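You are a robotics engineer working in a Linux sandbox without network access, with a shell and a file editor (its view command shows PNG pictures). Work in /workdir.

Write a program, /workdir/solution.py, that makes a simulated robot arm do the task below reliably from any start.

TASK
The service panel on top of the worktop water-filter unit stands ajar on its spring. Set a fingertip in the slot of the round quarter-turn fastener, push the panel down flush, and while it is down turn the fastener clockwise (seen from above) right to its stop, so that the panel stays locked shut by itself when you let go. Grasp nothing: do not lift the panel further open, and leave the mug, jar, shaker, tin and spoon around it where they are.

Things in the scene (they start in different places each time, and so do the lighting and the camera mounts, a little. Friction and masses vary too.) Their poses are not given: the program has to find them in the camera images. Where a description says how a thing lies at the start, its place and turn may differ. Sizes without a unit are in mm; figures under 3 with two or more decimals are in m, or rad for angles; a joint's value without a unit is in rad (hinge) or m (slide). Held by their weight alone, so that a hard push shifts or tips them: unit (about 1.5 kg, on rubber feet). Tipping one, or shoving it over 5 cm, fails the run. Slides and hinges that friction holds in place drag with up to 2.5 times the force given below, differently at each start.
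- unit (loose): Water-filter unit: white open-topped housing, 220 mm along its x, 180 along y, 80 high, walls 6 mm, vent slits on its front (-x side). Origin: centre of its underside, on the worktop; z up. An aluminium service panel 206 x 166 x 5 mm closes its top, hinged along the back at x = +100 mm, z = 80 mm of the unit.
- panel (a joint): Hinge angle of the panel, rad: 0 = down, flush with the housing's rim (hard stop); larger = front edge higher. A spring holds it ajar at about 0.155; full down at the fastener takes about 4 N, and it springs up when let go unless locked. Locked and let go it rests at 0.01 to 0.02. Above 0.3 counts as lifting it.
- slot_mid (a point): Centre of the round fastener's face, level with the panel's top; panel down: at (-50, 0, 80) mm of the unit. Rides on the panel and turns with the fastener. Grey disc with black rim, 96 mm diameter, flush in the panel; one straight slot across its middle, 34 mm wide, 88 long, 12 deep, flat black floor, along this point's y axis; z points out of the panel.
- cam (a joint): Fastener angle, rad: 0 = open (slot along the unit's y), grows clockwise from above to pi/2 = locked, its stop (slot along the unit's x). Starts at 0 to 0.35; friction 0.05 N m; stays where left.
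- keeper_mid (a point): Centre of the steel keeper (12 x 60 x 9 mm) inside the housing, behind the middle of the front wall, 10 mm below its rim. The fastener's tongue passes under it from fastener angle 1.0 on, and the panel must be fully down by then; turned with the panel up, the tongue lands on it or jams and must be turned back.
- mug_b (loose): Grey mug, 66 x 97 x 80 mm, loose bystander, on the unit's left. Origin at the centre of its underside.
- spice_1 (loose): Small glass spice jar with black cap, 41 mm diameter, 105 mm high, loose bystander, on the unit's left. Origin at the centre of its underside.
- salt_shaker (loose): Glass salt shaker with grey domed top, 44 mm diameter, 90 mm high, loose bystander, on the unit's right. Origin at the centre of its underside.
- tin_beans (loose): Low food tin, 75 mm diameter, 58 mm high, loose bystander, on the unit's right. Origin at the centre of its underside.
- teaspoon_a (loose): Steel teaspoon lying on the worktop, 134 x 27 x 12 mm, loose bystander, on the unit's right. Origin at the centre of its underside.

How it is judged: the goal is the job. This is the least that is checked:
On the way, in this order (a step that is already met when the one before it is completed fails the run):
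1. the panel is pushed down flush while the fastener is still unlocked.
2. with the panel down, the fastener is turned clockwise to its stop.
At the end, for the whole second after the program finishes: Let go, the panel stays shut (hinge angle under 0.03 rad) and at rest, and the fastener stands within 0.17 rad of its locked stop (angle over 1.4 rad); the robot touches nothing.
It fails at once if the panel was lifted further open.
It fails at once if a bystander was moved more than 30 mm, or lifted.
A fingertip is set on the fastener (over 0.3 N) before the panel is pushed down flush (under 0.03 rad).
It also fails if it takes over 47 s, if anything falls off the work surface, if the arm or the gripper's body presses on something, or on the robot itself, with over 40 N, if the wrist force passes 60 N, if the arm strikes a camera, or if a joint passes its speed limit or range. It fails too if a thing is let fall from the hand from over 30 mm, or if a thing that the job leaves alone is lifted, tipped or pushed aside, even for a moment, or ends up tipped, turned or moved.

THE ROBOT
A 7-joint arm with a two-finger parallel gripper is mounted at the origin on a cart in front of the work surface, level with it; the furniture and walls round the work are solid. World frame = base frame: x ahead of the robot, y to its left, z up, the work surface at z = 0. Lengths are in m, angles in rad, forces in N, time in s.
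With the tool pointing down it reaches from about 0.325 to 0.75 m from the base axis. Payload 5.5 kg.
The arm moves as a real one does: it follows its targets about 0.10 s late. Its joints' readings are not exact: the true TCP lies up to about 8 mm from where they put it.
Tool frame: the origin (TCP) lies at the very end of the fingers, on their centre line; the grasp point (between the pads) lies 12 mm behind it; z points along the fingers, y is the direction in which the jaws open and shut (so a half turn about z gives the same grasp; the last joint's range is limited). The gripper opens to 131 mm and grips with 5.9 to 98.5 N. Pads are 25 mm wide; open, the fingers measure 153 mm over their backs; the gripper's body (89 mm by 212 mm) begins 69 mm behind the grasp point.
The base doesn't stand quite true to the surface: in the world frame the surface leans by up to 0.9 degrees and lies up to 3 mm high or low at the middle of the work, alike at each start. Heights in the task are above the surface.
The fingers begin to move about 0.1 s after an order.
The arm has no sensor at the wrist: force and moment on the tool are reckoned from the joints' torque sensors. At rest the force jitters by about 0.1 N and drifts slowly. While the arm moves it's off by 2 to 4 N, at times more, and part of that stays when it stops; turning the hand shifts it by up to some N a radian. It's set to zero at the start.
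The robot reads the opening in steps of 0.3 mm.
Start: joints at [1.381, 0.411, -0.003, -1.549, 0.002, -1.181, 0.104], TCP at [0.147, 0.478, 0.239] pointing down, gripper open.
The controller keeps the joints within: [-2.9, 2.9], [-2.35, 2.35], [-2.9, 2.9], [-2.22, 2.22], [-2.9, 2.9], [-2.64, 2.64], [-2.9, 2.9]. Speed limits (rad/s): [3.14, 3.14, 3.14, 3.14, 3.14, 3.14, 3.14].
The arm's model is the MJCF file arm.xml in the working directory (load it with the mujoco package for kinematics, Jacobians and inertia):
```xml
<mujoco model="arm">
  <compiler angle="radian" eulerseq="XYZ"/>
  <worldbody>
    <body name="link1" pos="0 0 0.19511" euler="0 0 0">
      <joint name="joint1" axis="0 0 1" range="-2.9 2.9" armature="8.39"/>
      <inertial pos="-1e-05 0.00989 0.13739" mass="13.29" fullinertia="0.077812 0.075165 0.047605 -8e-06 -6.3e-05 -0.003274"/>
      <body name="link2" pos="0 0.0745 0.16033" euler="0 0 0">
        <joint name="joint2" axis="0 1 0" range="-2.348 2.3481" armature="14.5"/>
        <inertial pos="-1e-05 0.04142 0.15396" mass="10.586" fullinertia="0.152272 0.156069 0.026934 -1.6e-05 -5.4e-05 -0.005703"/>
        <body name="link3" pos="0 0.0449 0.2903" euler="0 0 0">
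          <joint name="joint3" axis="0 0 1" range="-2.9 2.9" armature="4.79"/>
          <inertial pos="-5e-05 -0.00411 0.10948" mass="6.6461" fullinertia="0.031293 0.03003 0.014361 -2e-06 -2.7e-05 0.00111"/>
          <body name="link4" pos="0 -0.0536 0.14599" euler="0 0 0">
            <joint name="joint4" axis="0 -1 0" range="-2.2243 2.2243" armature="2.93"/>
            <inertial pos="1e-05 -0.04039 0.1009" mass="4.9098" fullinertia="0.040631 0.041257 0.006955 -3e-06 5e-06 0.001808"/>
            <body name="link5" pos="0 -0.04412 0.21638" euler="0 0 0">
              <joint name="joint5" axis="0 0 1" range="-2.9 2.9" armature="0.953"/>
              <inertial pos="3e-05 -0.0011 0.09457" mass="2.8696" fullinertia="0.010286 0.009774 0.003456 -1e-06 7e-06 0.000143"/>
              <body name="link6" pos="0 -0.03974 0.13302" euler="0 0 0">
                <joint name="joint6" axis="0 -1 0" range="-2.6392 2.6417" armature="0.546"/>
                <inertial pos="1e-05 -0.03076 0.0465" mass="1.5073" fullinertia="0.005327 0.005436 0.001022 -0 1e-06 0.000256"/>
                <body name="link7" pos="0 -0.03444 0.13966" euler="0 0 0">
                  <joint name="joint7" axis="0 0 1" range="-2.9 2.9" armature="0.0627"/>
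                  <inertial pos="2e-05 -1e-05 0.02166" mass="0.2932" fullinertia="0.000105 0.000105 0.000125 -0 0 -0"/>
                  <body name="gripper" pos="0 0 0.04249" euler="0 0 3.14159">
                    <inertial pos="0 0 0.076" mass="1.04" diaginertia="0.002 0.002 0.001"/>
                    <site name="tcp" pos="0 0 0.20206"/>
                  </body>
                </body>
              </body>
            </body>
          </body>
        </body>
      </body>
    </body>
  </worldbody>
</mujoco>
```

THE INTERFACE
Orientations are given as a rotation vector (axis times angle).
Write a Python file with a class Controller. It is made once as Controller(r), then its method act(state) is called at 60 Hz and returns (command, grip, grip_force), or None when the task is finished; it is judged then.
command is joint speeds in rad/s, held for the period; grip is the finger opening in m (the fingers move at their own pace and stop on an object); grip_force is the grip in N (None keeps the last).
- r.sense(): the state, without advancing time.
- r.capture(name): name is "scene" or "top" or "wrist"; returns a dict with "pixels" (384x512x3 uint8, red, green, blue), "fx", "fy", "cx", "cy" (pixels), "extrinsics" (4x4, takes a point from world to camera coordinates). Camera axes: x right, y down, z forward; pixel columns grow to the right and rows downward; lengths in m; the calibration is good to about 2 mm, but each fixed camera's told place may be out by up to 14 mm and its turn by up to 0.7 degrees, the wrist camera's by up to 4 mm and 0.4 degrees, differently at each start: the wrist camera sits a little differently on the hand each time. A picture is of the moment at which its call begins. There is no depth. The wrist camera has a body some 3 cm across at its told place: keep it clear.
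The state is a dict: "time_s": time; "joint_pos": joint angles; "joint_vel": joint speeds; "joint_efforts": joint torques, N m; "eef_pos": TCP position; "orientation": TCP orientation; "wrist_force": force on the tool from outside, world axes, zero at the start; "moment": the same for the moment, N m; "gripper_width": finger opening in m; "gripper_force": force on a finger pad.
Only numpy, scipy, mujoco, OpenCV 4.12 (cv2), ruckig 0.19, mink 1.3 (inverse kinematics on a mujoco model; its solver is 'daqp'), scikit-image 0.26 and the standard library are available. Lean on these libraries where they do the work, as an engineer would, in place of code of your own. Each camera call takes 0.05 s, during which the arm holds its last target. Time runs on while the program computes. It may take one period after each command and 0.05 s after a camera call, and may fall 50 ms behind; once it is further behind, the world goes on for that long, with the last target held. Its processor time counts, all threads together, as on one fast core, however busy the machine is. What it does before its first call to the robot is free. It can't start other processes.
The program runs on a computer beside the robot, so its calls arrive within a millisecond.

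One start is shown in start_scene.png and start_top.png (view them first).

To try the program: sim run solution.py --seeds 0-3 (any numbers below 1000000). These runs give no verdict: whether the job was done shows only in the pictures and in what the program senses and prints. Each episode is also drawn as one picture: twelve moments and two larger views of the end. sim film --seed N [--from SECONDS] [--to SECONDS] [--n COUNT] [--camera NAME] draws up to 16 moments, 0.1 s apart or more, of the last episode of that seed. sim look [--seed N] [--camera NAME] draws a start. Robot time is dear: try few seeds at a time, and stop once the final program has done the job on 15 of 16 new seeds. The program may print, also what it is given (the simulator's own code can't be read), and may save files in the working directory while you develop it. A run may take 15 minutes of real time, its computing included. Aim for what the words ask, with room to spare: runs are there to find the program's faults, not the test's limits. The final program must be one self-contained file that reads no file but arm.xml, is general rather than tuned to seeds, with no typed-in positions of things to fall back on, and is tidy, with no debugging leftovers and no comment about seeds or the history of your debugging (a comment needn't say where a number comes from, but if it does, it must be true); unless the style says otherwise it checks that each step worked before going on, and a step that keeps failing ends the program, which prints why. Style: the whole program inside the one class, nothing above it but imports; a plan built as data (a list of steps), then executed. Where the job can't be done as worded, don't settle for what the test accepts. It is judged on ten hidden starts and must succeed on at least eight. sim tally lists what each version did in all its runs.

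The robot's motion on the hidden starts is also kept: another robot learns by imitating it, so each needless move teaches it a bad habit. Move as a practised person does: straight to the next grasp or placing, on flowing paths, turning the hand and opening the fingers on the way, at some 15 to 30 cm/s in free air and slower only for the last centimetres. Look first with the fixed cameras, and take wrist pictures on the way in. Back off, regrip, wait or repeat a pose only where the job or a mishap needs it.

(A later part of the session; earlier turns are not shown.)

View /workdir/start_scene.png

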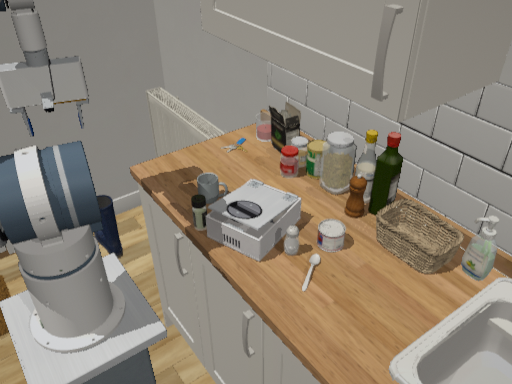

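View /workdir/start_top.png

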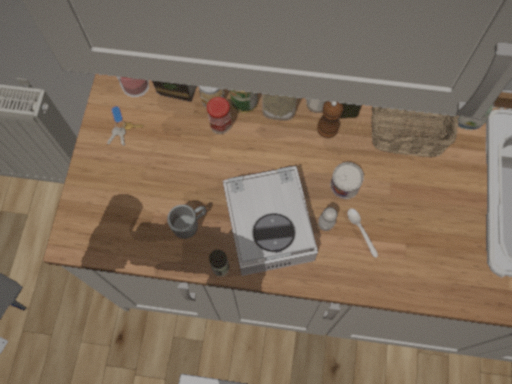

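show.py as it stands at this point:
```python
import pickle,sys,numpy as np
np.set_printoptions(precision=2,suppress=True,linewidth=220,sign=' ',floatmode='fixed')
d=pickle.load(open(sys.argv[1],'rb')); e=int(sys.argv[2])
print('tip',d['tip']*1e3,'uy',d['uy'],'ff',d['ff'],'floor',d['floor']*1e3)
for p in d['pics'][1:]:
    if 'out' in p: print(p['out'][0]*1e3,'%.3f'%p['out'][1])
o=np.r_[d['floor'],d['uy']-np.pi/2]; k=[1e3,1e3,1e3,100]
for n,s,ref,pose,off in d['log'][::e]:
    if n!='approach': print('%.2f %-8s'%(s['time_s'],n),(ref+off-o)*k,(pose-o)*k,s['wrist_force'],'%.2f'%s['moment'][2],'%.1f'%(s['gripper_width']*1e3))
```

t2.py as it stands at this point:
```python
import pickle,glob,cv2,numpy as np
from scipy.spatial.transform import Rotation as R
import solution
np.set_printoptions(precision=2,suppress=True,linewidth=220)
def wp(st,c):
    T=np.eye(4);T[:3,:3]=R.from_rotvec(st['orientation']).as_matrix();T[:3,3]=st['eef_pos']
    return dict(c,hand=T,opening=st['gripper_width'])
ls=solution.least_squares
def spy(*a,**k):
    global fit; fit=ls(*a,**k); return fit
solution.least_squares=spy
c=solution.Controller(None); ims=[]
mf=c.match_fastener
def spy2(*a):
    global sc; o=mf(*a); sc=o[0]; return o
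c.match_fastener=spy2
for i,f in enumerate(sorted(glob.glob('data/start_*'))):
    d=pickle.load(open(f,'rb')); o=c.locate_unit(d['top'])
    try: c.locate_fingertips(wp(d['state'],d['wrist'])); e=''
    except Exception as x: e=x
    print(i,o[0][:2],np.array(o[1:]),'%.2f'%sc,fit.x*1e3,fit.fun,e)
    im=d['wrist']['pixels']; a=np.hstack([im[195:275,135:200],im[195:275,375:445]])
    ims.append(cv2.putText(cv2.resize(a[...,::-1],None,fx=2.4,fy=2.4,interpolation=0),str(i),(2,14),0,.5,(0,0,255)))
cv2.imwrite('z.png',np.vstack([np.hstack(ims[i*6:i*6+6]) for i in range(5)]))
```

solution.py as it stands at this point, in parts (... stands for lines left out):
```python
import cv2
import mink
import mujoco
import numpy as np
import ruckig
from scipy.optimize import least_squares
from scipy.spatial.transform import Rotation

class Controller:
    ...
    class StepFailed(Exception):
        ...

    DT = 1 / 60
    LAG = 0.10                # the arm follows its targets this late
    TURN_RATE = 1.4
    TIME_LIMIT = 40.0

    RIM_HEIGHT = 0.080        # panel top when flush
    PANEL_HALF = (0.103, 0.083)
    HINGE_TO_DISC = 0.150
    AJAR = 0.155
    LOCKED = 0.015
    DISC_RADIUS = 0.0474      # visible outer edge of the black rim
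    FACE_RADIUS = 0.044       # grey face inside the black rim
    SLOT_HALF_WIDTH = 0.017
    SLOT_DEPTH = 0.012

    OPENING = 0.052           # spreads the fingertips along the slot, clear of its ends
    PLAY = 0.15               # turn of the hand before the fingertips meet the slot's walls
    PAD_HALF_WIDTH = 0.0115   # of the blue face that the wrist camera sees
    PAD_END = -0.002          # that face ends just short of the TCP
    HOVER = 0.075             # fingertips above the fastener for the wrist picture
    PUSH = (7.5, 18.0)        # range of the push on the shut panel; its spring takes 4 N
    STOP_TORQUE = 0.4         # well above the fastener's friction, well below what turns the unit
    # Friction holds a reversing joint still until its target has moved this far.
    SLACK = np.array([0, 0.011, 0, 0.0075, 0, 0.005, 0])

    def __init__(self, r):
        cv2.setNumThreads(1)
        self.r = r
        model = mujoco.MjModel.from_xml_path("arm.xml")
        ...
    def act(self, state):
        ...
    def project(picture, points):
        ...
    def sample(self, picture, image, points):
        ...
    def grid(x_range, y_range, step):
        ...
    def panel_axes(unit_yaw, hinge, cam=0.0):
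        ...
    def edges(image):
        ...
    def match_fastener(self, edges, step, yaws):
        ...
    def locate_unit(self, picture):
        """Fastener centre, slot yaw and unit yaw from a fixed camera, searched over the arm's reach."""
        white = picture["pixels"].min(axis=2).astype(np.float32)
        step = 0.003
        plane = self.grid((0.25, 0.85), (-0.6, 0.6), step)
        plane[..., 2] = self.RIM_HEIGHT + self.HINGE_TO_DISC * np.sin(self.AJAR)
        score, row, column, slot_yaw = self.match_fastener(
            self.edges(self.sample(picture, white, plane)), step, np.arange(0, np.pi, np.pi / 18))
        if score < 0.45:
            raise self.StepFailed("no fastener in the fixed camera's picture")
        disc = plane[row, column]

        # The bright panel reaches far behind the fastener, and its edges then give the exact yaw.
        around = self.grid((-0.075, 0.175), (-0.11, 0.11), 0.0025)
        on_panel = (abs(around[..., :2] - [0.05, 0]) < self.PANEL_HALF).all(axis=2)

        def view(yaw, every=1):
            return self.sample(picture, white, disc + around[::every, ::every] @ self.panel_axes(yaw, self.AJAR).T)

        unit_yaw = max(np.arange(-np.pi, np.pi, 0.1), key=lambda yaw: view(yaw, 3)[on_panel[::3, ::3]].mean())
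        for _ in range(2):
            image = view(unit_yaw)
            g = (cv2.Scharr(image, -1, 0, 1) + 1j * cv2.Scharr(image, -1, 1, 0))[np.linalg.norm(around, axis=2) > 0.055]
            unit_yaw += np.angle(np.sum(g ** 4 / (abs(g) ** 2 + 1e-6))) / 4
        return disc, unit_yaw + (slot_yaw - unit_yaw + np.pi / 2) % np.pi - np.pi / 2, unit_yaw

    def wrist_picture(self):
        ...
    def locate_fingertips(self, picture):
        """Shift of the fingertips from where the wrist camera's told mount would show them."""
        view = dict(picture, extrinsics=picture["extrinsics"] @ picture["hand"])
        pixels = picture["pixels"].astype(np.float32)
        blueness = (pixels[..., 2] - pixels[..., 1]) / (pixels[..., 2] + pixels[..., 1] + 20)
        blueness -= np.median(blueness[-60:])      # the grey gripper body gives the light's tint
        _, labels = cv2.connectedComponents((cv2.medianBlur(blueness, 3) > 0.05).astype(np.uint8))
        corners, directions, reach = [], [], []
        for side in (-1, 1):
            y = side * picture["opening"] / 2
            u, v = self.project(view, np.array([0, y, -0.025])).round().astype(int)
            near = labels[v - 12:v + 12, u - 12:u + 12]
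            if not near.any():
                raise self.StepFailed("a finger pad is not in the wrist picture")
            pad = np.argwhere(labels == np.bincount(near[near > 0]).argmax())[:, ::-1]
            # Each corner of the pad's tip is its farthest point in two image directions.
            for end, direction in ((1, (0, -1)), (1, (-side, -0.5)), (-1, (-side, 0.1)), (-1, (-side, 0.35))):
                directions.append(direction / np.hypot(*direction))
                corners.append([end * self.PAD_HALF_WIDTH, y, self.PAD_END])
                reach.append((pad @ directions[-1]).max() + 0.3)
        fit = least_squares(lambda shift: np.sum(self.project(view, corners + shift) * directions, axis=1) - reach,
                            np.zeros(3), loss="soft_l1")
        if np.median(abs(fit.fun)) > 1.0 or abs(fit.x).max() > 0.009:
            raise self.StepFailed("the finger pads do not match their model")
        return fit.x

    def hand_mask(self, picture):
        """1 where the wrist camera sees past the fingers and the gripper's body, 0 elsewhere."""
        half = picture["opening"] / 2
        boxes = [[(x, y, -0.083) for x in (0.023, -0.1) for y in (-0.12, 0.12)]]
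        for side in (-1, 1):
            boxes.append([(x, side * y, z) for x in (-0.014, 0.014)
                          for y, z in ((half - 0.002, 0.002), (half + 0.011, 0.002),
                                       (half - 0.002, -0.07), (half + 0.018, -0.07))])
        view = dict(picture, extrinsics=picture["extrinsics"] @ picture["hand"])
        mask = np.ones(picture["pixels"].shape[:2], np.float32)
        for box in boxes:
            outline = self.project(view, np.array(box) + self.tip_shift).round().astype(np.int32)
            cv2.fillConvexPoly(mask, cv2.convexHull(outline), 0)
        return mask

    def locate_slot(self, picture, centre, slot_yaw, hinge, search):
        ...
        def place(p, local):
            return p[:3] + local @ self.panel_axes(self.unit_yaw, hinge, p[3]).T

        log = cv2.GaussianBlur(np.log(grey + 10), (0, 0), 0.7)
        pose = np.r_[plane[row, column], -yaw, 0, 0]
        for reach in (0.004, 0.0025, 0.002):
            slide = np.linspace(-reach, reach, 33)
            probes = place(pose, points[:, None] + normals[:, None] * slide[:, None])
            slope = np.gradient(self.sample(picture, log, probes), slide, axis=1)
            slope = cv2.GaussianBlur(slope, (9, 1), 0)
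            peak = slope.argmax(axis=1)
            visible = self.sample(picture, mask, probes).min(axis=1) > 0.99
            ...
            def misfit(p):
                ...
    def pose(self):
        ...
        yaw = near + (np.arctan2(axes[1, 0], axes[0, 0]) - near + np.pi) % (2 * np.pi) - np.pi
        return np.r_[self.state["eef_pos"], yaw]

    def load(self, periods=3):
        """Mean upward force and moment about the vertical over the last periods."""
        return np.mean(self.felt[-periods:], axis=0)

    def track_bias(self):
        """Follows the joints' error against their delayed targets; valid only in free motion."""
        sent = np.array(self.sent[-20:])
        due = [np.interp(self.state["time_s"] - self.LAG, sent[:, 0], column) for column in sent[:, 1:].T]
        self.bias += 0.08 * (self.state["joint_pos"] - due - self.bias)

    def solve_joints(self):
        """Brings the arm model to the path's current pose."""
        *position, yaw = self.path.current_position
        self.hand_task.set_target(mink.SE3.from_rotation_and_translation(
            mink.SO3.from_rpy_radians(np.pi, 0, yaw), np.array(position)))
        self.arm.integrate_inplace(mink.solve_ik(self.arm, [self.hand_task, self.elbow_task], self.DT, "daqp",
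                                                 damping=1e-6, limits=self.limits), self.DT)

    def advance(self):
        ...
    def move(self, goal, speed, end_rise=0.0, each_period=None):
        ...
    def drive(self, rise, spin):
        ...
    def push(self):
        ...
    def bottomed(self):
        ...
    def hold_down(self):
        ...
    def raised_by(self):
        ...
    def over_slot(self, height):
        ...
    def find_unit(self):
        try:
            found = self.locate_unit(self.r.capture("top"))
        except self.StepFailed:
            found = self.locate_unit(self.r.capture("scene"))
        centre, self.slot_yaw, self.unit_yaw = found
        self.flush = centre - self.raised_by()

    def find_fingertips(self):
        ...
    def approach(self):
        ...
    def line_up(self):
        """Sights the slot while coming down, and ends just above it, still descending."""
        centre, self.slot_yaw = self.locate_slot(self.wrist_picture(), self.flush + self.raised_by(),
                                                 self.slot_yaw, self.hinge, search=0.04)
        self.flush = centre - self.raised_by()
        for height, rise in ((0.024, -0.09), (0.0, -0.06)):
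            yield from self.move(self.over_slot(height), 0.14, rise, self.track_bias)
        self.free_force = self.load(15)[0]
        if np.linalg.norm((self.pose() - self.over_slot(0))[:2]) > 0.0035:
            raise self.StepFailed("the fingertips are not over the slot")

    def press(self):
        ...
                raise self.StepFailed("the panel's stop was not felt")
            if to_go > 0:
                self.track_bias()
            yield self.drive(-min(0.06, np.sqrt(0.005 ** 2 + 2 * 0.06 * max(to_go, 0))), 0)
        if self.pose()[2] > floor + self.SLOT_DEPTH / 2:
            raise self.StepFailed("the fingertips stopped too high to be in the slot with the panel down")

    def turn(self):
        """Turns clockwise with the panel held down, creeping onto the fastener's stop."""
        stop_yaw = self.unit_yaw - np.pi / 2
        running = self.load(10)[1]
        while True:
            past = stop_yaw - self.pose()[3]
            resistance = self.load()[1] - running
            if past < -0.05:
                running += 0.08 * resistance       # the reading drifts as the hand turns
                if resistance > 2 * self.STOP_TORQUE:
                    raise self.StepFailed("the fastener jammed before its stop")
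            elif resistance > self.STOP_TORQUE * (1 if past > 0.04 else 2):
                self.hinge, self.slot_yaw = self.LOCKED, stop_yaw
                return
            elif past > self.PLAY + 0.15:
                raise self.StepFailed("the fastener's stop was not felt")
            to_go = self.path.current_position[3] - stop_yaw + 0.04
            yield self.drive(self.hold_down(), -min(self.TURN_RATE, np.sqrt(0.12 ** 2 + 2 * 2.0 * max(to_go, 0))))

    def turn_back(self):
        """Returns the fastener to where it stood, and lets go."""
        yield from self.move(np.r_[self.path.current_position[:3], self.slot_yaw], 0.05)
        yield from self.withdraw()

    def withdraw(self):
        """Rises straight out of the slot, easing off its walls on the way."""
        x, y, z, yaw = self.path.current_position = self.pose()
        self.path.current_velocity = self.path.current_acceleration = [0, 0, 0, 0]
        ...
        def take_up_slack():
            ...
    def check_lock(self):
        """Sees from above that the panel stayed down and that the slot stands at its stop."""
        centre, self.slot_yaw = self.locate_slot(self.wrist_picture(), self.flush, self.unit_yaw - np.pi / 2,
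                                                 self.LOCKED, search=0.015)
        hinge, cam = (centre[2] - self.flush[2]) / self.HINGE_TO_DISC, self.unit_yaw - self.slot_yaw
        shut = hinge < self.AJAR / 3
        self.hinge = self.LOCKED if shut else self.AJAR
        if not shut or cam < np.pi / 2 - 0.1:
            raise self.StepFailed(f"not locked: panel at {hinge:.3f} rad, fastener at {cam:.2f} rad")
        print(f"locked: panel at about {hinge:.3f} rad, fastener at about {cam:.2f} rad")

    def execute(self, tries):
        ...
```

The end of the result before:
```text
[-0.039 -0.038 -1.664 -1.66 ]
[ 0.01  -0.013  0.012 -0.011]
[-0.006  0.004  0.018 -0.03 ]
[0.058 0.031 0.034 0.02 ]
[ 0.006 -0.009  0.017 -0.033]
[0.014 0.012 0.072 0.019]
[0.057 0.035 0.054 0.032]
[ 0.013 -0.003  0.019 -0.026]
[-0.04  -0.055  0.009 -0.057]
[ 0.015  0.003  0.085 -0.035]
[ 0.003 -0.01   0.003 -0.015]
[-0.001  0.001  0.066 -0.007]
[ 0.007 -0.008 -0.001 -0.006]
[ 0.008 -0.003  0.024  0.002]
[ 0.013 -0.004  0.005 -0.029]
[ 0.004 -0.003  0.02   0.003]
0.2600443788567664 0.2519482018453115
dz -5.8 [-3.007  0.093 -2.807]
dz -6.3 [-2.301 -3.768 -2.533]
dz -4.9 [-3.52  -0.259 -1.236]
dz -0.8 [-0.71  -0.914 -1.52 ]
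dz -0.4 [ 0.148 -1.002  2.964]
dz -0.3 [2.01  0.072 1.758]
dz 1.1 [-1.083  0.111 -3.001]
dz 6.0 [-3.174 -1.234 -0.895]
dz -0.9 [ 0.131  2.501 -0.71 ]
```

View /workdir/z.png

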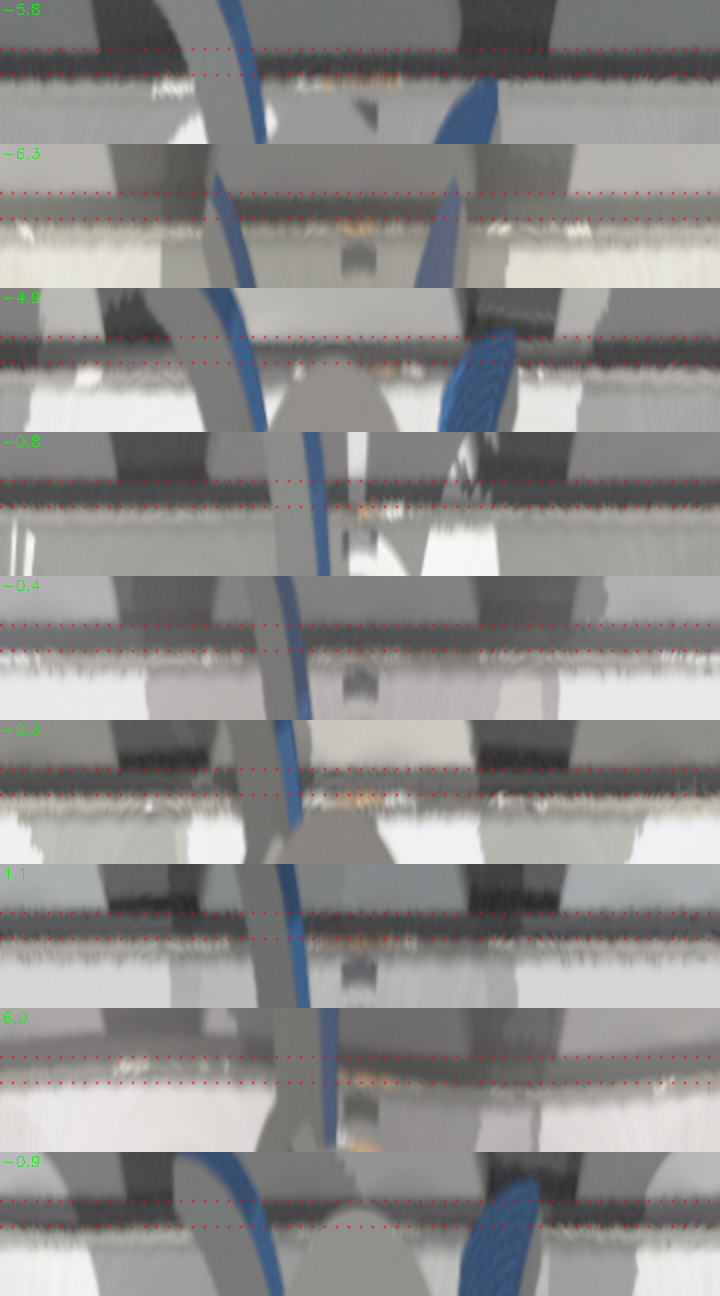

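```bash
cd /workdir; cat > t4.py <<'E'
import pickle,glob,cv2,numpy as np,solution
np.set_printoptions(precision=3,suppress=True,linewidth=220)
c=solution.Controller(None)
runs=[pickle.load(open(f,'rb')) for f in sorted(glob.glob('data/run_*'))][1:]
S=[pickle.load(open(f,'rb')) for f in sorted(glob.glob('data/start_*'))]
U=[c.locate_unit(d['top']) for d in S]
def radon(p,cen,uy,h,xr,yr,step,ax=0):
    white=np.log(p['pixels'].min(2).astype(np.float32)+10); ar=c.grid(xr,yr,step); ys=uy+np.arange(-.1,.1,.004)
    sc=[np.sum(np.diff(c.sample(p,white,cen+ar@c.panel_axes(y,h).T).mean(1-ax))**2) for y in ys]
    return ys[np.argmax(sc)]
seen=set()
for r in runs[::-1]:
    if round(r['uy'],2) in seen: continue
    seen.add(round(r['uy'],2))
    k=np.argmin([abs(u[2]-r['uy'])+np.linalg.norm(u[0][:2]-r['floor'][:2]) for u in U])
    a,b=r['pics'][1],r['pics'][-1]; t=b['out'][1]+np.pi/2
    sh=lambda p:p['out'][0]+p['hand'][:3,:3]@r['tip']
    print('%.3f'%r['uy'],np.array([r['uy'],radon(S[k]['top'],U[k][0],r['uy'],.155,(-.075,.175),(-.075,.075),.002),radon(a,sh(a),r['uy'],.155,(.09,.175),(-.08,.08),.001),radon(b,sh(b),r['uy'],.015,(-.04,.15),(-.1,-.055),.001,1)])-t)
    if abs(r['tip'][0]+.003174)<1e-5: bad=r
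p=bad['pics'][1]; c.tip_shift=bad['tip']; c.unit_yaw=bad['uy']
ls=solution.least_squares
def spy(f,x,**k):
    o=ls(f,x,**k); print(x*[1e3,1e3,1e3,1,1,1],o.x*[1e3,1e3,1e3,1,1,1],len(o.fun),o.nfev,o.status,np.mean(abs(o.fun)<1)); return o
solution.least_squares=spy
print(c.locate_slot(p,*p['args'],search=.04), bad['pics'][-1]['out'])
cv2.imwrite('z.png',cv2.resize(p['pixels'][120:280,190:370,::-1],None,fx=5,fy=5))
E
python t4.py
```

View /workdir/z.png

```text
0.024 [-0.039 -0.059 -0.043 -0.047]
-0.129 [ 0.012 -0.004 -0.    -0.   ]
-0.302 [0.056 0.04  0.032 0.024]
-0.018 [ 0.004 -0.004 -0.008 -0.008]
-0.278 [ 0.007 -0.005 -0.005 -0.005]
-0.105 [-0.008 -0.02  -0.008 -0.008]
0.072 [-0.001 -0.001 -0.009 -0.005]
0.229 [ 0.015 -0.005  0.003 -0.001]
-0.338 [ 0.003 -0.009 -0.001  0.003]
[510.612 114.877 104.519   0.222   0.      0.   ] [512.033 114.852 109.395   0.23    0.435  -1.376] 167 8 2 0.6826347305389222
[512.033 114.852 109.395   0.23    0.435  -1.376] [512.254 114.929 109.986   0.235   0.47   -0.558] 158 7 2 0.7784810126582279
[512.254 114.929 109.986   0.235   0.47   -0.558] [512.926 114.926 111.117   0.236   0.123  -0.506] 152 6 2 0.8881578947368421
(array([0.515, 0.112, 0.11 ]), np.float64(-0.5379334436916811)) (array([0.511, 0.114, 0.088]), np.float64(-1.92828413820292))
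```

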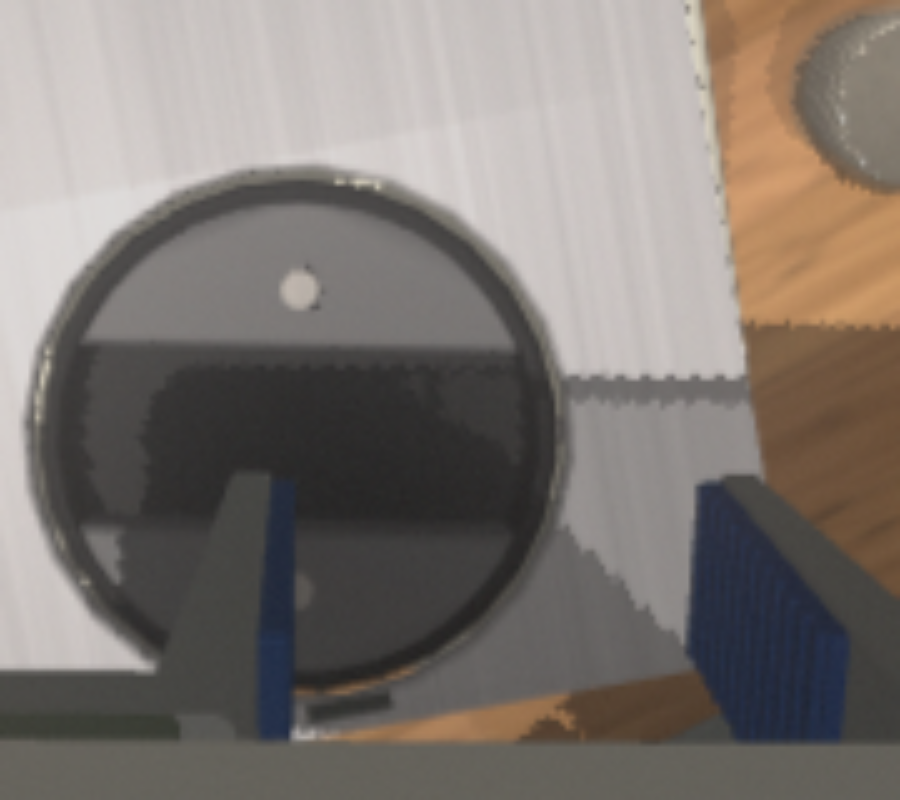

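```bash
cd /workdir; python show.py $(grep -o 'data/run.*pkl' o.txt|sed -n 3p) 3 | grep -E 'turn|let go' | head -48;  python show.py $(grep -o 'data/run.*pkl' o.txt|sed -n 2p) 3 | grep -E 'turn|let go' | sed -n 22,54p
```

```text
4.26 turn     [   0.90    0.02    0.23  149.24] [   0.73    0.84    0.93  149.50] [ 3.24 -9.45  9.76] -0.67 51.8
4.31 turn     [   0.90    0.02    0.21  148.88] [   0.73    0.85    0.86  149.52] [ 2.77 -9.98 12.81] -0.64 51.8
4.36 turn     [   0.90    0.02    0.21  147.69] [   0.74    0.84    0.83  149.51] [ 1.81 -9.62 14.25] -0.66 51.8
4.41 turn     [   0.90    0.02    0.21  145.19] [   0.73    0.85    0.82  149.26] [ 2.07 -9.69 14.92] -0.44 51.8
4.46 turn     [   0.90    0.02    0.21  141.19] [   0.75    0.86    0.82  147.86] [ 2.38 -9.65 15.36] -0.35 51.8
4.51 turn     [   0.90    0.02    0.21  135.77] [   0.77    0.83    0.83  145.29] [  4.11 -10.17  16.49] -0.22 51.8
4.56 turn     [   0.90    0.02    0.21  129.35] [   0.82    0.80    0.83  141.39] [ 2.95 -8.39 13.96] 0.03 51.8
4.61 turn     [   0.90    0.02    0.21  122.44] [   0.80    0.79    0.82  136.24] [ 2.94 -9.79 15.89] -0.14 51.8
4.66 turn     [   0.90    0.02    0.21  115.44] [   0.67    0.82    0.83  130.18] [ 1.07 -9.86 17.38] -0.26 51.8
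4.71 turn     [   0.90    0.02    0.21  108.44] [   0.61    0.84    0.82  123.59] [  0.41 -10.79  16.86] -0.36 51.8
4.76 turn     [   0.90    0.02    0.21  101.44] [   0.55    0.86    0.81  116.76] [  0.73 -10.54  18.64] -0.14 51.8
4.81 turn     [  0.90   0.02   0.21  94.44] [   0.47    0.94    0.81  109.83] [ -0.37 -10.36  18.98] -0.14 51.8
4.86 turn     [  0.90   0.02   0.22  87.44] [   0.44    1.01    0.80  102.86] [ -1.49 -10.36  17.34] -0.24 51.8
4.91 turn     [  0.90   0.02   0.22  80.44] [  0.41   1.09   0.80  95.87] [-1.60 -9.73 19.00] -0.03 51.8
4.96 turn     [  0.90   0.02   0.25  73.44] [  0.41   1.16   0.80  88.88] [-1.26 -9.96 18.17] 0.10 51.8
5.01 turn     [  0.90   0.02   0.26  66.44] [  0.44   1.25   0.82  81.89] [-1.98 -9.06 17.67] 0.07 51.8
5.06 turn     [  0.90   0.02   0.27  59.44] [  0.40   1.42   0.83  74.93] [-2.53 -9.25 18.99] 0.05 51.8
5.11 turn     [  0.90   0.02   0.29  52.44] [  0.42   1.57   0.83  67.95] [-2.14 -8.26 19.10] 0.21 51.8
5.16 turn     [  0.90   0.02   0.33  45.44] [  0.47   1.68   0.84  60.96] [-1.89 -9.25 19.45] 0.25 51.8
5.21 turn     [  0.90   0.02   0.40  38.46] [  0.54   1.81   0.85  53.96] [-3.32 -8.54 18.11] 0.02 51.8
5.26 turn     [  0.90   0.02   0.45  31.80] [  0.61   1.95   0.86  46.98] [-2.98 -8.72 18.96] 0.08 51.8
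5.31 turn     [  0.90   0.02   0.47  25.64] [  0.70   2.05   0.87  40.12] [-0.66 -7.70 18.69] 0.62 51.8
5.36 turn     [  0.90   0.02   0.47  20.02] [  0.84   2.00   0.89  33.55] [-1.32 -8.88 15.69] 0.37 51.8
5.41 turn     [  0.90   0.02   0.47  14.92] [  0.97   1.96   0.91  27.40] [-1.23 -8.82 16.56] 0.29 51.8
5.46 turn     [  0.90   0.02   0.47  10.37] [  1.09   1.92   0.91  21.76] [ 0.08 -8.83 15.42] 0.50 51.8
5.51 turn     [ 0.90  0.02  0.47  6.37] [  1.22   1.87   0.92  16.61] [ 0.65 -8.81 14.25] 0.61 52.1
5.56 turn     [ 0.90  0.02  0.47  2.92] [  1.30   1.81   0.93  12.01] [-1.41 -9.40 15.13] 0.06 52.1
5.61 turn     [ 0.90  0.02  0.47  0.04] [ 1.39  1.77  0.94  7.95] [ 1.04 -9.42 15.02] 0.54 52.1
5.66 turn     [ 0.90  0.02  0.47 -2.26] [ 1.46  1.73  0.94  4.45] [ 0.45 -9.91 14.76] 0.38 52.1
5.71 turn     [ 0.90  0.02  0.47 -3.95] [ 1.51  1.70  0.94  1.51] [  2.06 -10.43  13.61] 0.71 52.1
5.76 turn     [ 0.90  0.02  0.47 -4.97] [ 1.56  1.66  0.95 -0.84] [  2.76 -11.71  12.96] 0.92 52.1
5.81 turn     [ 0.90  0.02  0.47 -5.61] [ 1.60  1.64  0.96 -2.57] [  1.92 -11.49  13.44] 0.72 52.1
5.86 turn     [ 0.90  0.02  0.47 -6.21] [ 1.62  1.63  0.95 -3.75] [  3.21 -12.34  13.91] 1.02 52.1
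5.91 let go   [ 1.62  1.62  1.08 -3.98] [ 1.64  1.61  0.96 -4.57] [  1.87 -12.01  13.81] 0.70 52.1
5.96 let go   [ 1.62  1.62  1.95 -3.39] [ 1.65  1.61  0.97 -4.68] [  1.64 -11.77  13.60] 0.64 52.1
6.01 let go   [ 1.62  1.62  4.09 -2.09] [ 1.62  1.70  1.16 -4.39] [  2.19 -14.30   4.09] 0.41 52.1
6.06 let go   [ 1.62  1.62  6.99 -0.46] [ 1.61  2.02  2.34 -3.23] [  3.12 -11.42   2.84] 0.63 51.8
6.11 let go   [  1.62   1.62  10.04   0.98] [ 1.50  2.93  4.58 -1.82] [ 1.64 -9.87 -2.68] 0.89 51.8
6.16 let go   [  1.62   1.62  13.50   1.77] [ 0.81  3.37  7.07 -0.25] [ 0.47 -7.97 -2.46] 0.67 52.1
6.21 let go   [  1.62   1.62  17.75   1.94] [  1.01   3.84  10.81   1.01] [-0.21 -9.26 -3.59] 0.74 52.1
6.26 let go   [  1.62   1.62  22.28   1.94] [  1.91   4.69  15.47   1.73] [-1.12 -7.61 -0.49] 0.58 52.1
6.31 let go   [  1.62   1.62  27.32   1.94] [  3.31   5.74  20.95   2.13] [-0.82 -7.28 -0.71] 0.50 52.1
6.36 let go   [  1.62   1.62  33.61   1.94] [  4.12   6.14  26.62   2.28] [-0.89 -7.68  0.18] 0.49 52.1
6.41 let go   [  1.62   1.62  41.47   1.94] [  4.32   6.15  32.40   2.32] [ 0.10 -6.81 -1.26] 0.60 52.1
6.46 let go   [  1.62   1.62  50.28   1.94] [  4.11   6.13  38.91   2.35] [-1.18 -9.19  0.05] 0.62 52.1
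6.51 let go   [  1.62   1.62  59.31   1.94] [  4.02   6.10  46.62   2.36] [-0.02 -7.66 -1.27] 0.72 52.1
6.56 let go   [  1.62   1.62  67.81   1.94] [  4.04   6.04  55.32   2.35] [-0.33 -7.09  1.53] 0.57 52.1
6.61 let go   [  1.62   1.62  75.02   1.94] [  4.21   6.14  64.49   2.35] [-0.19 -8.12 -0.47] 0.70 52.1
6.28 turn     [ 0.89 -0.12 -2.64 17.76] [ 0.70 -1.06 -2.74 29.83] [-1.28  0.76 20.49] 0.14 51.8
6.33 turn     [ 0.89 -0.12 -2.51 12.90] [ 0.66 -1.10 -2.74 23.87] [-0.25  0.25 19.43] 0.16 51.8
6.38 turn     [ 0.89 -0.12 -2.40  8.58] [ 0.64 -1.11 -2.74 18.43] [-1.34  0.54 19.25] 0.14 51.8
6.43 turn     [ 0.89 -0.12 -2.29  4.81] [ 0.62 -1.14 -2.74 13.52] [-0.78  0.90 20.79] 0.15 51.8
6.48 turn     [ 0.89 -0.12 -2.16  1.61] [ 0.61 -1.16 -2.74  9.15] [-0.73  1.03 21.36] 0.15 51.8
6.53 turn     [ 0.89 -0.12 -2.00 -1.03] [ 0.58 -1.17 -2.75  5.32] [-1.88 -0.86 21.17] 0.11 51.8
6.58 turn     [ 0.89 -0.12 -1.86 -3.07] [ 0.58 -1.16 -2.75  2.06] [-2.69 -1.49 20.57] 0.08 51.8
6.63 turn     [ 0.89 -0.12 -1.74 -4.47] [ 0.56 -1.18 -2.76 -0.62] [-1.01  0.54 19.47] 0.13 51.8
6.68 turn     [ 0.89 -0.12 -1.68 -5.27] [ 0.53 -1.21 -2.75 -2.71] [-0.03  0.33 19.49] 0.14 51.8
6.73 turn     [ 0.89 -0.12 -1.60 -5.87] [ 0.51 -1.23 -2.74 -4.18] [-0.51 -0.73 19.85] 0.12 51.8
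6.78 turn     [ 0.89 -0.12 -1.52 -6.47] [ 0.57 -1.02 -2.74 -5.14] [-0.09  1.62 19.13] 0.17 51.8
6.83 turn     [ 0.89 -0.12 -1.47 -7.07] [ 0.60 -0.82 -2.73 -5.88] [-0.52  2.37 18.33] 0.18 51.8
6.88 turn     [ 0.89 -0.12 -1.44 -7.67] [ 0.67 -0.68 -2.74 -6.52] [-0.14  3.23 19.04] 0.22 51.8
6.93 turn     [ 0.89 -0.12 -1.39 -8.27] [ 0.69 -0.52 -2.74 -7.12] [  0.49   3.60  19.46] 0.25 51.8
6.98 turn     [ 0.89 -0.12 -1.33 -8.87] [ 0.74 -0.40 -2.74 -7.71] [  0.64   4.08  19.92] 0.29 51.8
7.03 turn     [ 0.89 -0.12 -1.27 -9.47] [ 0.78 -0.28 -2.73 -8.30] [-0.10  5.98 18.69] 0.26 51.8
7.08 turn     [  0.89  -0.12  -1.24 -10.07] [ 0.82 -0.15 -2.74 -8.87] [  0.54   6.52  19.57] 0.31 51.8
7.13 turn     [  0.89  -0.12  -1.16 -10.67] [ 0.85 -0.03 -2.74 -9.46] [  1.04   7.50  20.42] 0.35 51.8
7.18 turn     [  0.89  -0.12  -1.05 -11.27] [  0.91   0.08  -2.73 -10.04] [  0.19   8.15  19.90] 0.32 51.8
7.23 turn     [  0.89  -0.12  -0.96 -11.87] [  0.95   0.17  -2.73 -10.62] [  0.61   8.21  20.36] 0.36 51.8
7.28 turn     [  0.89  -0.12  -0.86 -12.47] [  0.98   0.28  -2.74 -11.20] [  1.59   9.60  20.85] 0.41 51.8
7.33 turn     [  0.89  -0.12  -0.74 -13.07] [  0.99   0.35  -2.73 -11.76] [  3.16   9.69  20.11] 0.48 51.8
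7.38 let go   [  0.98   0.37  -2.72 -12.20] [  0.98   0.37  -2.73 -12.20] [  2.00   9.73  20.06] 0.62 52.1
7.43 let go   [  0.98   0.37  -2.43 -12.01] [  0.96   0.32  -2.72 -12.58] [  2.89   9.63  18.68] 0.74 52.1
7.48 let go   [  0.98   0.37  -1.15 -11.17] [  0.92   0.31  -2.65 -12.63] [  3.68   8.68  15.23] 0.67 52.1
7.53 let go   [ 0.98  0.37  1.32 -9.70] [  0.63  -0.18  -2.12 -12.72] [ 3.15  3.61  5.36] 0.18 52.1
7.58 let go   [ 0.98  0.37  4.32 -8.08] [  0.27  -0.72  -0.63 -11.89] [ 3.77  2.01  4.46] -0.03 52.1
7.63 let go   [ 0.98  0.37  7.43 -6.81] [ -1.13  -1.24   1.40 -10.45] [ 0.50  0.97 -1.73] 0.04 52.1
7.68 let go   [ 0.98  0.37 11.17 -6.27] [-0.87 -1.24  4.64 -9.01] [-0.59  0.02 -0.83] 0.00 52.1
7.73 let go   [ 0.98  0.37 15.56 -6.20] [ 0.84 -0.64  9.22 -7.90] [ 1.77 -0.13 -0.19] 0.04 52.1
7.78 let go   [ 0.98  0.37 20.19 -6.20] [ 2.31 -0.05 14.18 -7.28] [ 1.79  0.24 -0.09] 0.04 52.1
7.83 let go   [ 0.98  0.37 25.56 -6.20] [ 3.21  0.15 19.50 -7.03] [ 1.99  0.11  0.35] 0.05 52.1
7.88 let go   [ 0.98  0.37 32.40 -6.20] [ 3.86  0.38 25.01 -6.90] [ 1.26  0.62 -1.22] 0.03 52.1
```

```bash
cd /workdir; cat > t5.py <<'E'
import pickle,glob,numpy as np
np.set_printoptions(precision=0,suppress=True,linewidth=250,formatter={'float':lambda x:'%4.0f'%x})
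for f in sorted(glob.glob('data/run_*'))[1:]:
    r=pickle.load(open(f,'rb')); L=r['log']; T=np.array([l[1]['time_s'] for l in L]); Y=np.array([l[2][3] for l in L]); P=np.array([l[3][3] for l in L]); M=np.array([l[1]['moment'][2] for l in L])
    Q=np.array([l[1]['joint_pos'][6] for l in L]);stop=r['uy']-np.pi/2
    ks=[k for k,l in enumerate(L) if l[0]=='turn' and stop-P[k]>-.1]; ks=list(range(ks[0],ks[-1]+8,3))[:40]
    e=(-Q-np.interp(T-.1,T,Y)); e-=e[ks[0]]
    print('uy %.3f'%r['uy']); print(' past',(stop-P[ks])*1e3); print(' e7  ',e[ks]*1e4); print(' M   ',(np.convolve(M,np.ones(3)/3)[ks]-M[ks[0]-6:ks[0]].mean())*100)
E
python t5.py
```

```text
uy -0.338
 past [-100  -56  -17   15   42   61   72   81   86]
 e7   [   0   -5  -11  -16  -16   -9   23   12   -2]
 M    [  -0   -7   -1   -4    3   12   56   74   84]
uy 0.229
 past [ -94  -51  -13   19   43   63   76   85   91   96  100  104  107  109  114]
 e7   [   0   -5  -11   -8   -3   -3   -6  -26  -45  -54  -55  -53  -45  -32  -38]
 M    [  -5   -6  -12   -6   11   12   16   21   16    9   12   15   32   46   41]
uy -0.278
 past [ -97  -53  -14   19   45   66   78   85   90]
 e7   [   0   -5  -11  -16  -13  -16   11   15    5]
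 M    [  -4   -3   -1    4   10   12   45   75   83]
uy 0.229
 past [ -95  -57  -25    2   22   37   47   54   61   67   73   79   85   90   94   99  104  108  108]
 e7   [   0   -6  -11  -16  -21  -28  -49  -65  -72  -75  -76  -77  -77  -68  -48  -32  -23   -3 -161]
 M    [  -6   -4    3  -14  -17  -12  -10   -6   -8  -14  -18  -26  -16   -1   16   33   48   49   45]
uy 0.072
 past [ -94  -55  -23    4   23   37   46   54   60   66   72   78   82   82]
 e7   [   0   -5  -11  -16   -8   -9  -24  -41  -45  -48  -46  -47  -29 -144]
 M    [   1    2    1    1   15   28   31   33   36   35   38   41   42   38]
uy -0.105
 past [ -98  -59  -26    0   20   34   44   52   59   65   71   77   83   89   95  101  103]
 e7   [   0   -6  -11   -9   -5   -4  -25  -41  -48  -50  -51  -51  -50  -50  -49  -50  -15]
 M    [  -1    2   -3    4   18   26   30   38   35   28   31   35   34   34   38   44   47]
uy -0.278
 past [ -88  -51  -19    6   25   38   47   54   61   67   73   79   85   91   97  102  106  110  110]
 e7   [   0   -5  -11  -16  -16  -23  -42  -55  -59  -61  -61  -60  -59  -59  -58  -52  -38  -15 -154]
 M    [   2    2   -5    4    3   12   23   26   21   25   33   32   30   28   29   28   46   59   57]
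uy -0.133
 past [ -88  -51  -20    6   25   38   48   55   62   68   73   79   85   91   97  102  108  114  118  122  125  126]
 e7   [   0   -5  -11  -16  -21  -30  -52  -66  -70  -72  -71  -70  -69  -68  -69  -68  -67  -66  -50  -33   -4 -166]
 M    [  -3  -25   -1    8   -9    5   -1   -8  -10    1    4   -8  -10   -6   11   17   33   23   28   51   62   54]
uy -0.018
 past [ -98  -49  -10   18   37   49   58   65   72   78   84   90   95   99  100]
 e7   [   0   12    5   -5  -12  -36  -60  -70  -74  -74  -74  -74  -72  -54   -1]
 M    [   2    6    2   -4   18   11   -2  -11   12   26   29   28   35   63   80]
uy -0.302
 past [ -93  -56  -24    2   22   36   45   53   60   66   72   78   84   90   96  102  108  114  120  126  132  138  144  148  152  154]
 e7   [   0   -5  -11  -16  -21  -29  -50  -66  -72  -74  -75  -76  -76  -76  -76  -76  -76  -76  -76  -76  -77  -77  -75  -54  -40   -4]
 M    [   2   -1   -1   -0    2    3    4    3    1    3    3   -0   -0    3    8    9    5    4    0    3    2    3    0   22   44   50]
uy -0.129
 past [ -91  -53  -21    6   27   42   51   59   65   71   77   83   89   95  100  106  112  118  122  126  126]
 e7   [   0   -6  -11  -16  -21  -28  -46  -61  -66  -67  -66  -66  -64  -63  -62  -61  -59  -56  -43  -20 -113]
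 M    [  -1   -3   -4   -1   -2   -2    1    3    7    8   13   12   15   18   18   20   24   30   42   55   58]
uy 0.024
 past [ -92  -55  -24    1   21   34   43   47]
 e7   [   0   -5  -11  -16  -20  -30  -52  -25]
 M    [  -7    8   -5   16   32   24   42   12]
```

```bash
cd /workdir; python - <<'E'
s=open('solution.py').read()
def rep(a,b):
    global s
    assert s.count(a)==1,a
    s=s.replace(a,b)
def between(a,b,new):
    global s
    i=s.index(a); j=s.index(b,i); s=s[:i]+new+s[j:]
rep("import cv2\n","from itertools import product\n\nimport cv2\n")
rep("PLAY = 0.15 ","PLAY = 0.11 ")
between("    STOP_TORQUE =","    # Friction holds",'''    STOP_STRAIN = 0.003       # the last joint yields this much to about 0.3 N m
    JAM_TORQUE = 1.1
''')
between("        # The bright panel reaches","        return disc, unit_yaw +",'''        # The bright panel reaches far behind the fastener; at the exact yaw its front and back edges are sharpest.
        panel = self.grid((-0.053, 0.153), (-0.083, 0.083), 0.008)
        strip = self.grid((-0.075, 0.175), (-0.075, 0.075), 0.002)[:, ::3]

        def view(points, yaw):
            return self.sample(picture, white, disc + points @ self.panel_axes(yaw, self.AJAR).T)

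        unit_yaw = max(np.arange(-np.pi, np.pi, 0.1), key=lambda yaw: view(panel, yaw).mean())
        unit_yaw = max(unit_yaw + np.arange(-0.2, 0.2, 0.005),
                       key=lambda yaw: np.sum(np.diff(view(strip, yaw).mean(axis=1)) ** 2))
''')
rep("    PANEL_HALF = (0.103, 0.083)\n","")
rep("no fastener in the fixed camera's picture","no fastener in the picture from above")
rep("from a fixed camera,","from the top camera,")
between("        try:\n            found =","        self.flush = centre",'''        centre, self.slot_yaw, self.unit_yaw = self.locate_unit(self.r.capture("top"))
''')
between("        _, labels = cv2","    def hand_mask",'''        blueness = cv2.medianBlur(blueness, 3)

        def tip_corners(side, level):
            """Rows of (tip corner, image direction, how far the pad reaches in that direction)."""
            _, labels = cv2.connectedComponents((blueness > level).astype(np.uint8))
            y = side * picture["opening"] / 2
            u, v = self.project(view, np.array([0, y, -0.025])).round().astype(int)
            near = labels[v - 12:v + 12, u - 12:u + 12]
            if not near.any():
                raise self.StepFailed("a finger pad is not in the wrist picture")
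            pad = np.argwhere(labels == np.bincount(near[near > 0]).argmax())[:, ::-1]
            corners = [(end * self.PAD_HALF_WIDTH, y, self.PAD_END) for end in (1, 1, -1, -1)]
            directions = np.array([(0, -1), (-side, -0.5), (-side, 0.1), (-side, 0.35)])
            directions /= np.linalg.norm(directions, axis=1, keepdims=True)
            return np.c_[corners, directions, (pad @ directions.T).max(axis=0) + 0.3]

        # Glare washes out a pad's colour, so lower levels of blue are tried until the corners fit.
        for levels in product((0.05, 0.02, -0.01, -0.04), repeat=2):
            rows = np.vstack([tip_corners(side, level) for side, level in zip((-1, 1), levels)])
            fit = least_squares(lambda shift: np.sum(self.project(view, rows[:, :3] + shift) * rows[:, 3:5], axis=1)
                                - rows[:, 5], np.zeros(3), max_nfev=10)
            if abs(fit.fun).max() < 1.5 and abs(fit.x).max() < 0.009:
                return fit.x
        raise self.StepFailed("the finger pads do not match their model")

''')
rep('''            peak = slope.argmax(axis=1)
''','''            # A shiny bezel lies just outside the rim, so there the first clear edge counts, not the strongest.
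            clear = (slope >= 0.45 * slope.max(axis=1, keepdims=True)) & (slope >= np.roll(slope, -1, axis=1))
            peak = np.where(group == 0, clear.argmax(axis=1), slope.argmax(axis=1))
''')
between("    def track_bias","    def solve_joints",'''    def tracking_error(self):
        """How far the joints stand from their delayed targets."""
        sent = np.array(self.sent[-20:])
        due = [np.interp(self.state["time_s"] - self.LAG, sent[:, 0], column) for column in sent[:, 1:].T]
        return self.state["joint_pos"] - due

    def track_bias(self):
        """Learns the tracking error, so that the targets make up for it; for free motion only."""
        self.bias += 0.08 * (self.tracking_error() - self.bias)

''')
between("    def turn(self)","            to_go = self.path.current_position[3] - stop_yaw",'''    def turn(self):
        """Turns clockwise with the panel held down, creeping onto the fastener's stop.

        The stop is felt by the last joint falling behind its target, a cleaner sign than the moment.
        """
        stop_yaw = self.unit_yaw - np.pi / 2
        running, least_strain = self.load(10)[1], np.inf
        while True:
            past = stop_yaw - self.pose()[3]
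            if past < -0.05:
                resistance = self.load(5)[1] - running
                running += 0.05 * resistance       # the reading drifts as the hand turns
                if resistance > self.JAM_TORQUE:
                    raise self.StepFailed("the fastener jammed before its stop")
            else:
                strain = -self.tracking_error()[-1]
                least_strain = min(least_strain, strain)
                if strain - least_strain > self.STOP_STRAIN:
                    self.hinge, self.slot_yaw = self.LOCKED, stop_yaw
                    return
                if past > self.PLAY + 0.12:
                    raise self.StepFailed("the fastener's stop was not felt")
''')
rep("- stop_yaw + 0.04","- stop_yaw + 0.06")
rep("np.pi / 2 - 0.1:","np.pi / 2 - 0.08:")
open('solution.py','w').write(s)
E
python t2.py | cut -c1-130
cat > t6.py <<'E'
import pickle,glob,numpy as np,solution,time
np.set_printoptions(precision=1,suppress=True,linewidth=220)
c=solution.Controller(None)
for f in sorted(glob.glob('data/run_*'))[4:]:
    r=pickle.load(open(f,'rb')); zc=[l for l in r['log'] if l[0]=='turn'][10][3][2]; c.tip_shift=r['tip']; c.unit_yaw=r['uy']
    a,b=r['pics'][1],r['pics'][-1]; t=time.time(); A=c.locate_slot(a,*a['args'],search=.04); t=time.time()-t; B=c.locate_slot(b,*b['args'],search=.015)
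    print('dz %.1f %.1f'%((A[0][2]-zc-.0352)*1e3,(B[0][2]-zc-.012)*1e3),(B[0]-A[0])[:2]*1e3,'%.3f %.3f  %.3f'%(B[1]+np.pi/2,b['out'][1]+np.pi/2,t))
E
OMP_NUM_THREADS=1 python t6.py
```

```text
0 [ 0.49 -0.02] [ 0. -0.] 0.82 [ 4621.17  1785.86 24204.33] [ -57.88 -237.66 -268.07 -331.01  -57.88 -154.06 -307.39 -368.31] the 
1 [0.48 0.01] [0.   0.02] 0.85 [-0.96 -0.93 -1.73] [ 0.43  0.52 -0.36 -0.14 -0.74  0.03 -0.14  0.11] 
2 [0.53 0.12] [-0.7 -0.3] 0.83 [ 0.67 -0.55 -1.3 ] [ 0.11  0.03  0.07 -0.11 -0.06 -0.17  0.15  0.01] 
3 [0.51 0.11] [-0.52 -0.28] 0.85 [-2.01 -0.36 -3.37] [ 0.03 -0.17  0.02  0.13 -0.15  0.36 -0.13 -0.22] 
4 [ 0.47 -0.07] [-0.35  0.05] 0.88 [-1.95 -0.28  1.45] [ 0.51  0.69 -0.37 -0.29 -0.67 -0.41  0.15  0.24] 
5 [0.47 0.03] [-0.17 -0.02] 0.83 [ 2.71 -4.03  1.45] [ 0.43  0.49 -0.33 -0.15 -0.75  0.02 -0.   -0.04] 
6 [ 0.46 -0.12] [-0.17 -0.09] 0.78 [-2.15 -3.67 -0.38] [ 0.34  0.73 -0.22 -0.52 -0.84 -0.04  0.02 -0.02] 
7 [ 0.51 -0.01] [-0.35 -0.15] 0.88 [-0.37  1.74  1.47] [-0.13  0.43 -0.34 -0.09 -0.31  0.28 -0.17 -0.13] 
8 [0.46 0.03] [0.   0.26] 0.79 [-4.11 -1.94 -1.1 ] [ 0.05  0.25 -0.35  0.12 -0.14 -0.07  0.14 -0.08] 
9 [0.51 0.2 ] [-0.52 -0.32] 0.86 [ 1.2  -2.6   1.11] [ 0.04  0.06 -0.15  0.09 -0.14  0.13 -0.09 -0.04] 
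10 [0.46 0.08] [-0.17 -0.15] 0.83 [-2.74 -0.55 -2.05] [ 0.6   0.28  0.03 -0.3  -0.58 -0.37  0.21  0.15] 
11 [ 0.53 -0.04] [0.   0.05] 0.86 [ 1.13  2.33 -0.96] [-1.03  0.09 -0.22  0.12  0.79  0.31 -0.11 -0.21] 
12 [0.45 0.08] [-0.17  0.13] 0.79 [-2.83 -1.14  1.82] [ 0.38  0.51 -0.38 -0.12 -0.8   0.2  -0.16 -0.06] 
13 [0.48 0.11] [-0.52 -0.13] 0.88 [-0.97 -1.58 -1.73] [-0.56  0.06 -0.26  0.19  0.25  0.49 -0.25 -0.23] 
14 [0.49 0.  ] [0.35 0.3 ] 0.78 [-3.   -0.29  2.77] [ 0.58  0.29 -0.01 -0.28 -0.6  -0.31  0.14  0.15] 
15 [0.44 0.16] [-0.17  0.13] 0.76 [-3.   -2.25 -0.57] [-0.04 -0.15  0.06  0.06 -0.23  0.52 -0.17 -0.35] 
16 [0.46 0.12] [-0.17 -0.03] 0.87 [ 2.93 -0.96  0.78] [-0.52 -0.37  0.08  0.25  0.3   0.68 -0.22 -0.46] 
17 [0.47 0.04] [-0.17 -0.07] 0.81 [-0.13  0.39  1.68] [ 0.33  0.6  -0.37 -0.23 -0.86  0.21 -0.09 -0.15] 
18 [ 0.48 -0.02] [0.  0.1] 0.79 [-2.68 -0.3  -1.5 ] [-0.02  0.5  -0.27 -0.22 -0.2  -0.19  0.17 -0.  ] 
19 [0.48 0.09] [0.   0.13] 0.89 [-1.59 -1.78  2.44] [-0.47  0.24 -0.25  0.02  0.35 -0.01 -0.02  0.04] 
20 [0.49 0.11] [-0.35 -0.12] 0.87 [ 0.51  0.76 -0.08] [ 0.44  0.61 -0.39 -0.2  -0.73 -0.14  0.07  0.04] 
21 [0.48 0.09] [0.17 0.24] 0.75 [ 1.23 -0.81 -3.18] [ 0.04 -0.08  0.07 -0.01 -0.14  0.15  0.06 -0.22] 
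22 [0.48 0.05] [-0.17  0.23] 0.77 [-1.05 -2.43 -0.27] [ 0.01  0.48 -0.25 -0.22 -0.17 -0.22  0.08  0.13] 
23 [0.49 0.12] [-0.7  -0.31] 0.77 [-1.41 -3.73  2.78] [-0.06  0.51 -0.22 -0.29 -0.24 -0.09  0.05  0.01] 
24 [ 0.46 -0.07] [0.17 0.32] 0.88 [ 2.01 -0.9  -0.79] [-0.65  0.16 -0.22  0.04  0.17  0.56 -0.2  -0.38] 
25 [0.51 0.09] [-0.52 -0.32] 0.75 [-3.17 -1.17 -0.9 ] [-0.45  0.18 -0.26  0.1   0.37 -0.01  0.05 -0.05] 
26 [0.49 0.11] [-0.35 -0.15] 0.84 [ 1.21 -1.17  3.22] [-0.    0.45 -0.31 -0.12 -0.18 -0.15  0.08  0.05] 
27 [0.47 0.19] [0.   0.01] 0.88 [ 0.14  2.55 -0.71] [ 0.56  0.35 -0.01 -0.33 -0.62 -0.29  0.04  0.24] 
28 [0.49 0.19] [0.   0.21] 0.85 [-2.31 -3.73 -0.54] [ 0.01  0.45 -0.23 -0.21 -0.18 -0.19  0.06  0.1 ] 
29 [0.51 0.02] [-0.7  -0.35] 0.86 [-2.93  0.1  -0.84] [ 0.93  0.83 -0.42 -0.38 -1.25 -0.33  0.12  0.17] 
30 [ 0.47 -0.03] [0.   0.07] 0.87 [-0.8  -0.89 -1.4 ] [-0.16  0.4  -0.26 -0.15 -0.34  0.35 -0.14 -0.23] 
31 [0.49 0.03] [-0.52 -0.29] 0.87 [-3.52 -0.22  0.76] [-0.14  0.39 -0.31 -0.09 -0.32  0.35 -0.19 -0.17] 
32 [0.5  0.19] [-0.35 -0.15] 0.83 [2.   0.11 1.76] [-0.47 -0.27  0.07  0.18  0.34  0.42 -0.05 -0.37] 
33 [0.47 0.14] [-0.17 -0.12] 0.81 [ 0.17 -0.87  3.15] [ 0.44  0.18 -0.01 -0.19 -0.73  0.23 -0.17 -0.07] 
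34 [0.5  0.23] [-0.52 -0.15] 0.86 [-1.12 -1.96 -1.15] [ 0.49  0.19  0.05 -0.25 -0.7   0.11 -0.17  0.05] 
35 [0.47 0.01] [-0.17 -0.02] 0.79 [-1.08  0.16 -3.  ] [ 0.6   0.42 -0.19 -0.2  -0.58 -0.46  0.22  0.22] 
36 [0.5  0.17] [0.  0.2] 0.83 [-1.76 -2.12 -0.97] [-0.37 -0.31  0.09  0.21  0.45  0.16  0.08 -0.24] 
37 [ 0.49 -0.04] [-0.35  0.01] 0.85 [-0.57  0.75 -1.57] [ 0.11  0.08  0.06 -0.13 -0.07 -0.2   0.17  0.01] 
38 [0.52 0.  ] [-0.35 -0.26] 0.75 [-2.91 -3.72  1.96] [ 0.33  0.54 -0.31 -0.24 -0.84  0.25 -0.19 -0.08] 
39 [0.45 0.08] [-0.7  -0.33] 0.87 [-3.68  0.62  1.35] [-0.09 -0.03  0.03 -0.04 -0.27  0.51 -0.14 -0.39] 
dz -1.2 2.4 [-1.2 -0.1] 0.215 0.214  0.050
dz -0.9 3.0 [-1.1 -0.8] 0.073 0.073  0.048
dz -0.4 2.5 [-1.2 -0.1] -0.095 -0.097  0.047
dz -0.1 4.6 [-1.6 -0.6] -0.285 -0.285  0.047
dz -0.5 2.6 [-1.8 -0.2] -0.139 -0.140  0.045
dz 1.1 2.3 [-1.5 -0.3] -0.022 -0.021  0.048
dz -1.0 2.6 [-2.2  2.6] -0.349 -0.357  0.053
dz 2.5 3.3 [-1.7 -0.5] -0.140 -0.141  0.049
dz -0.9 1.9 [-1.7 -0.4] 0.064 0.064  0.048
```

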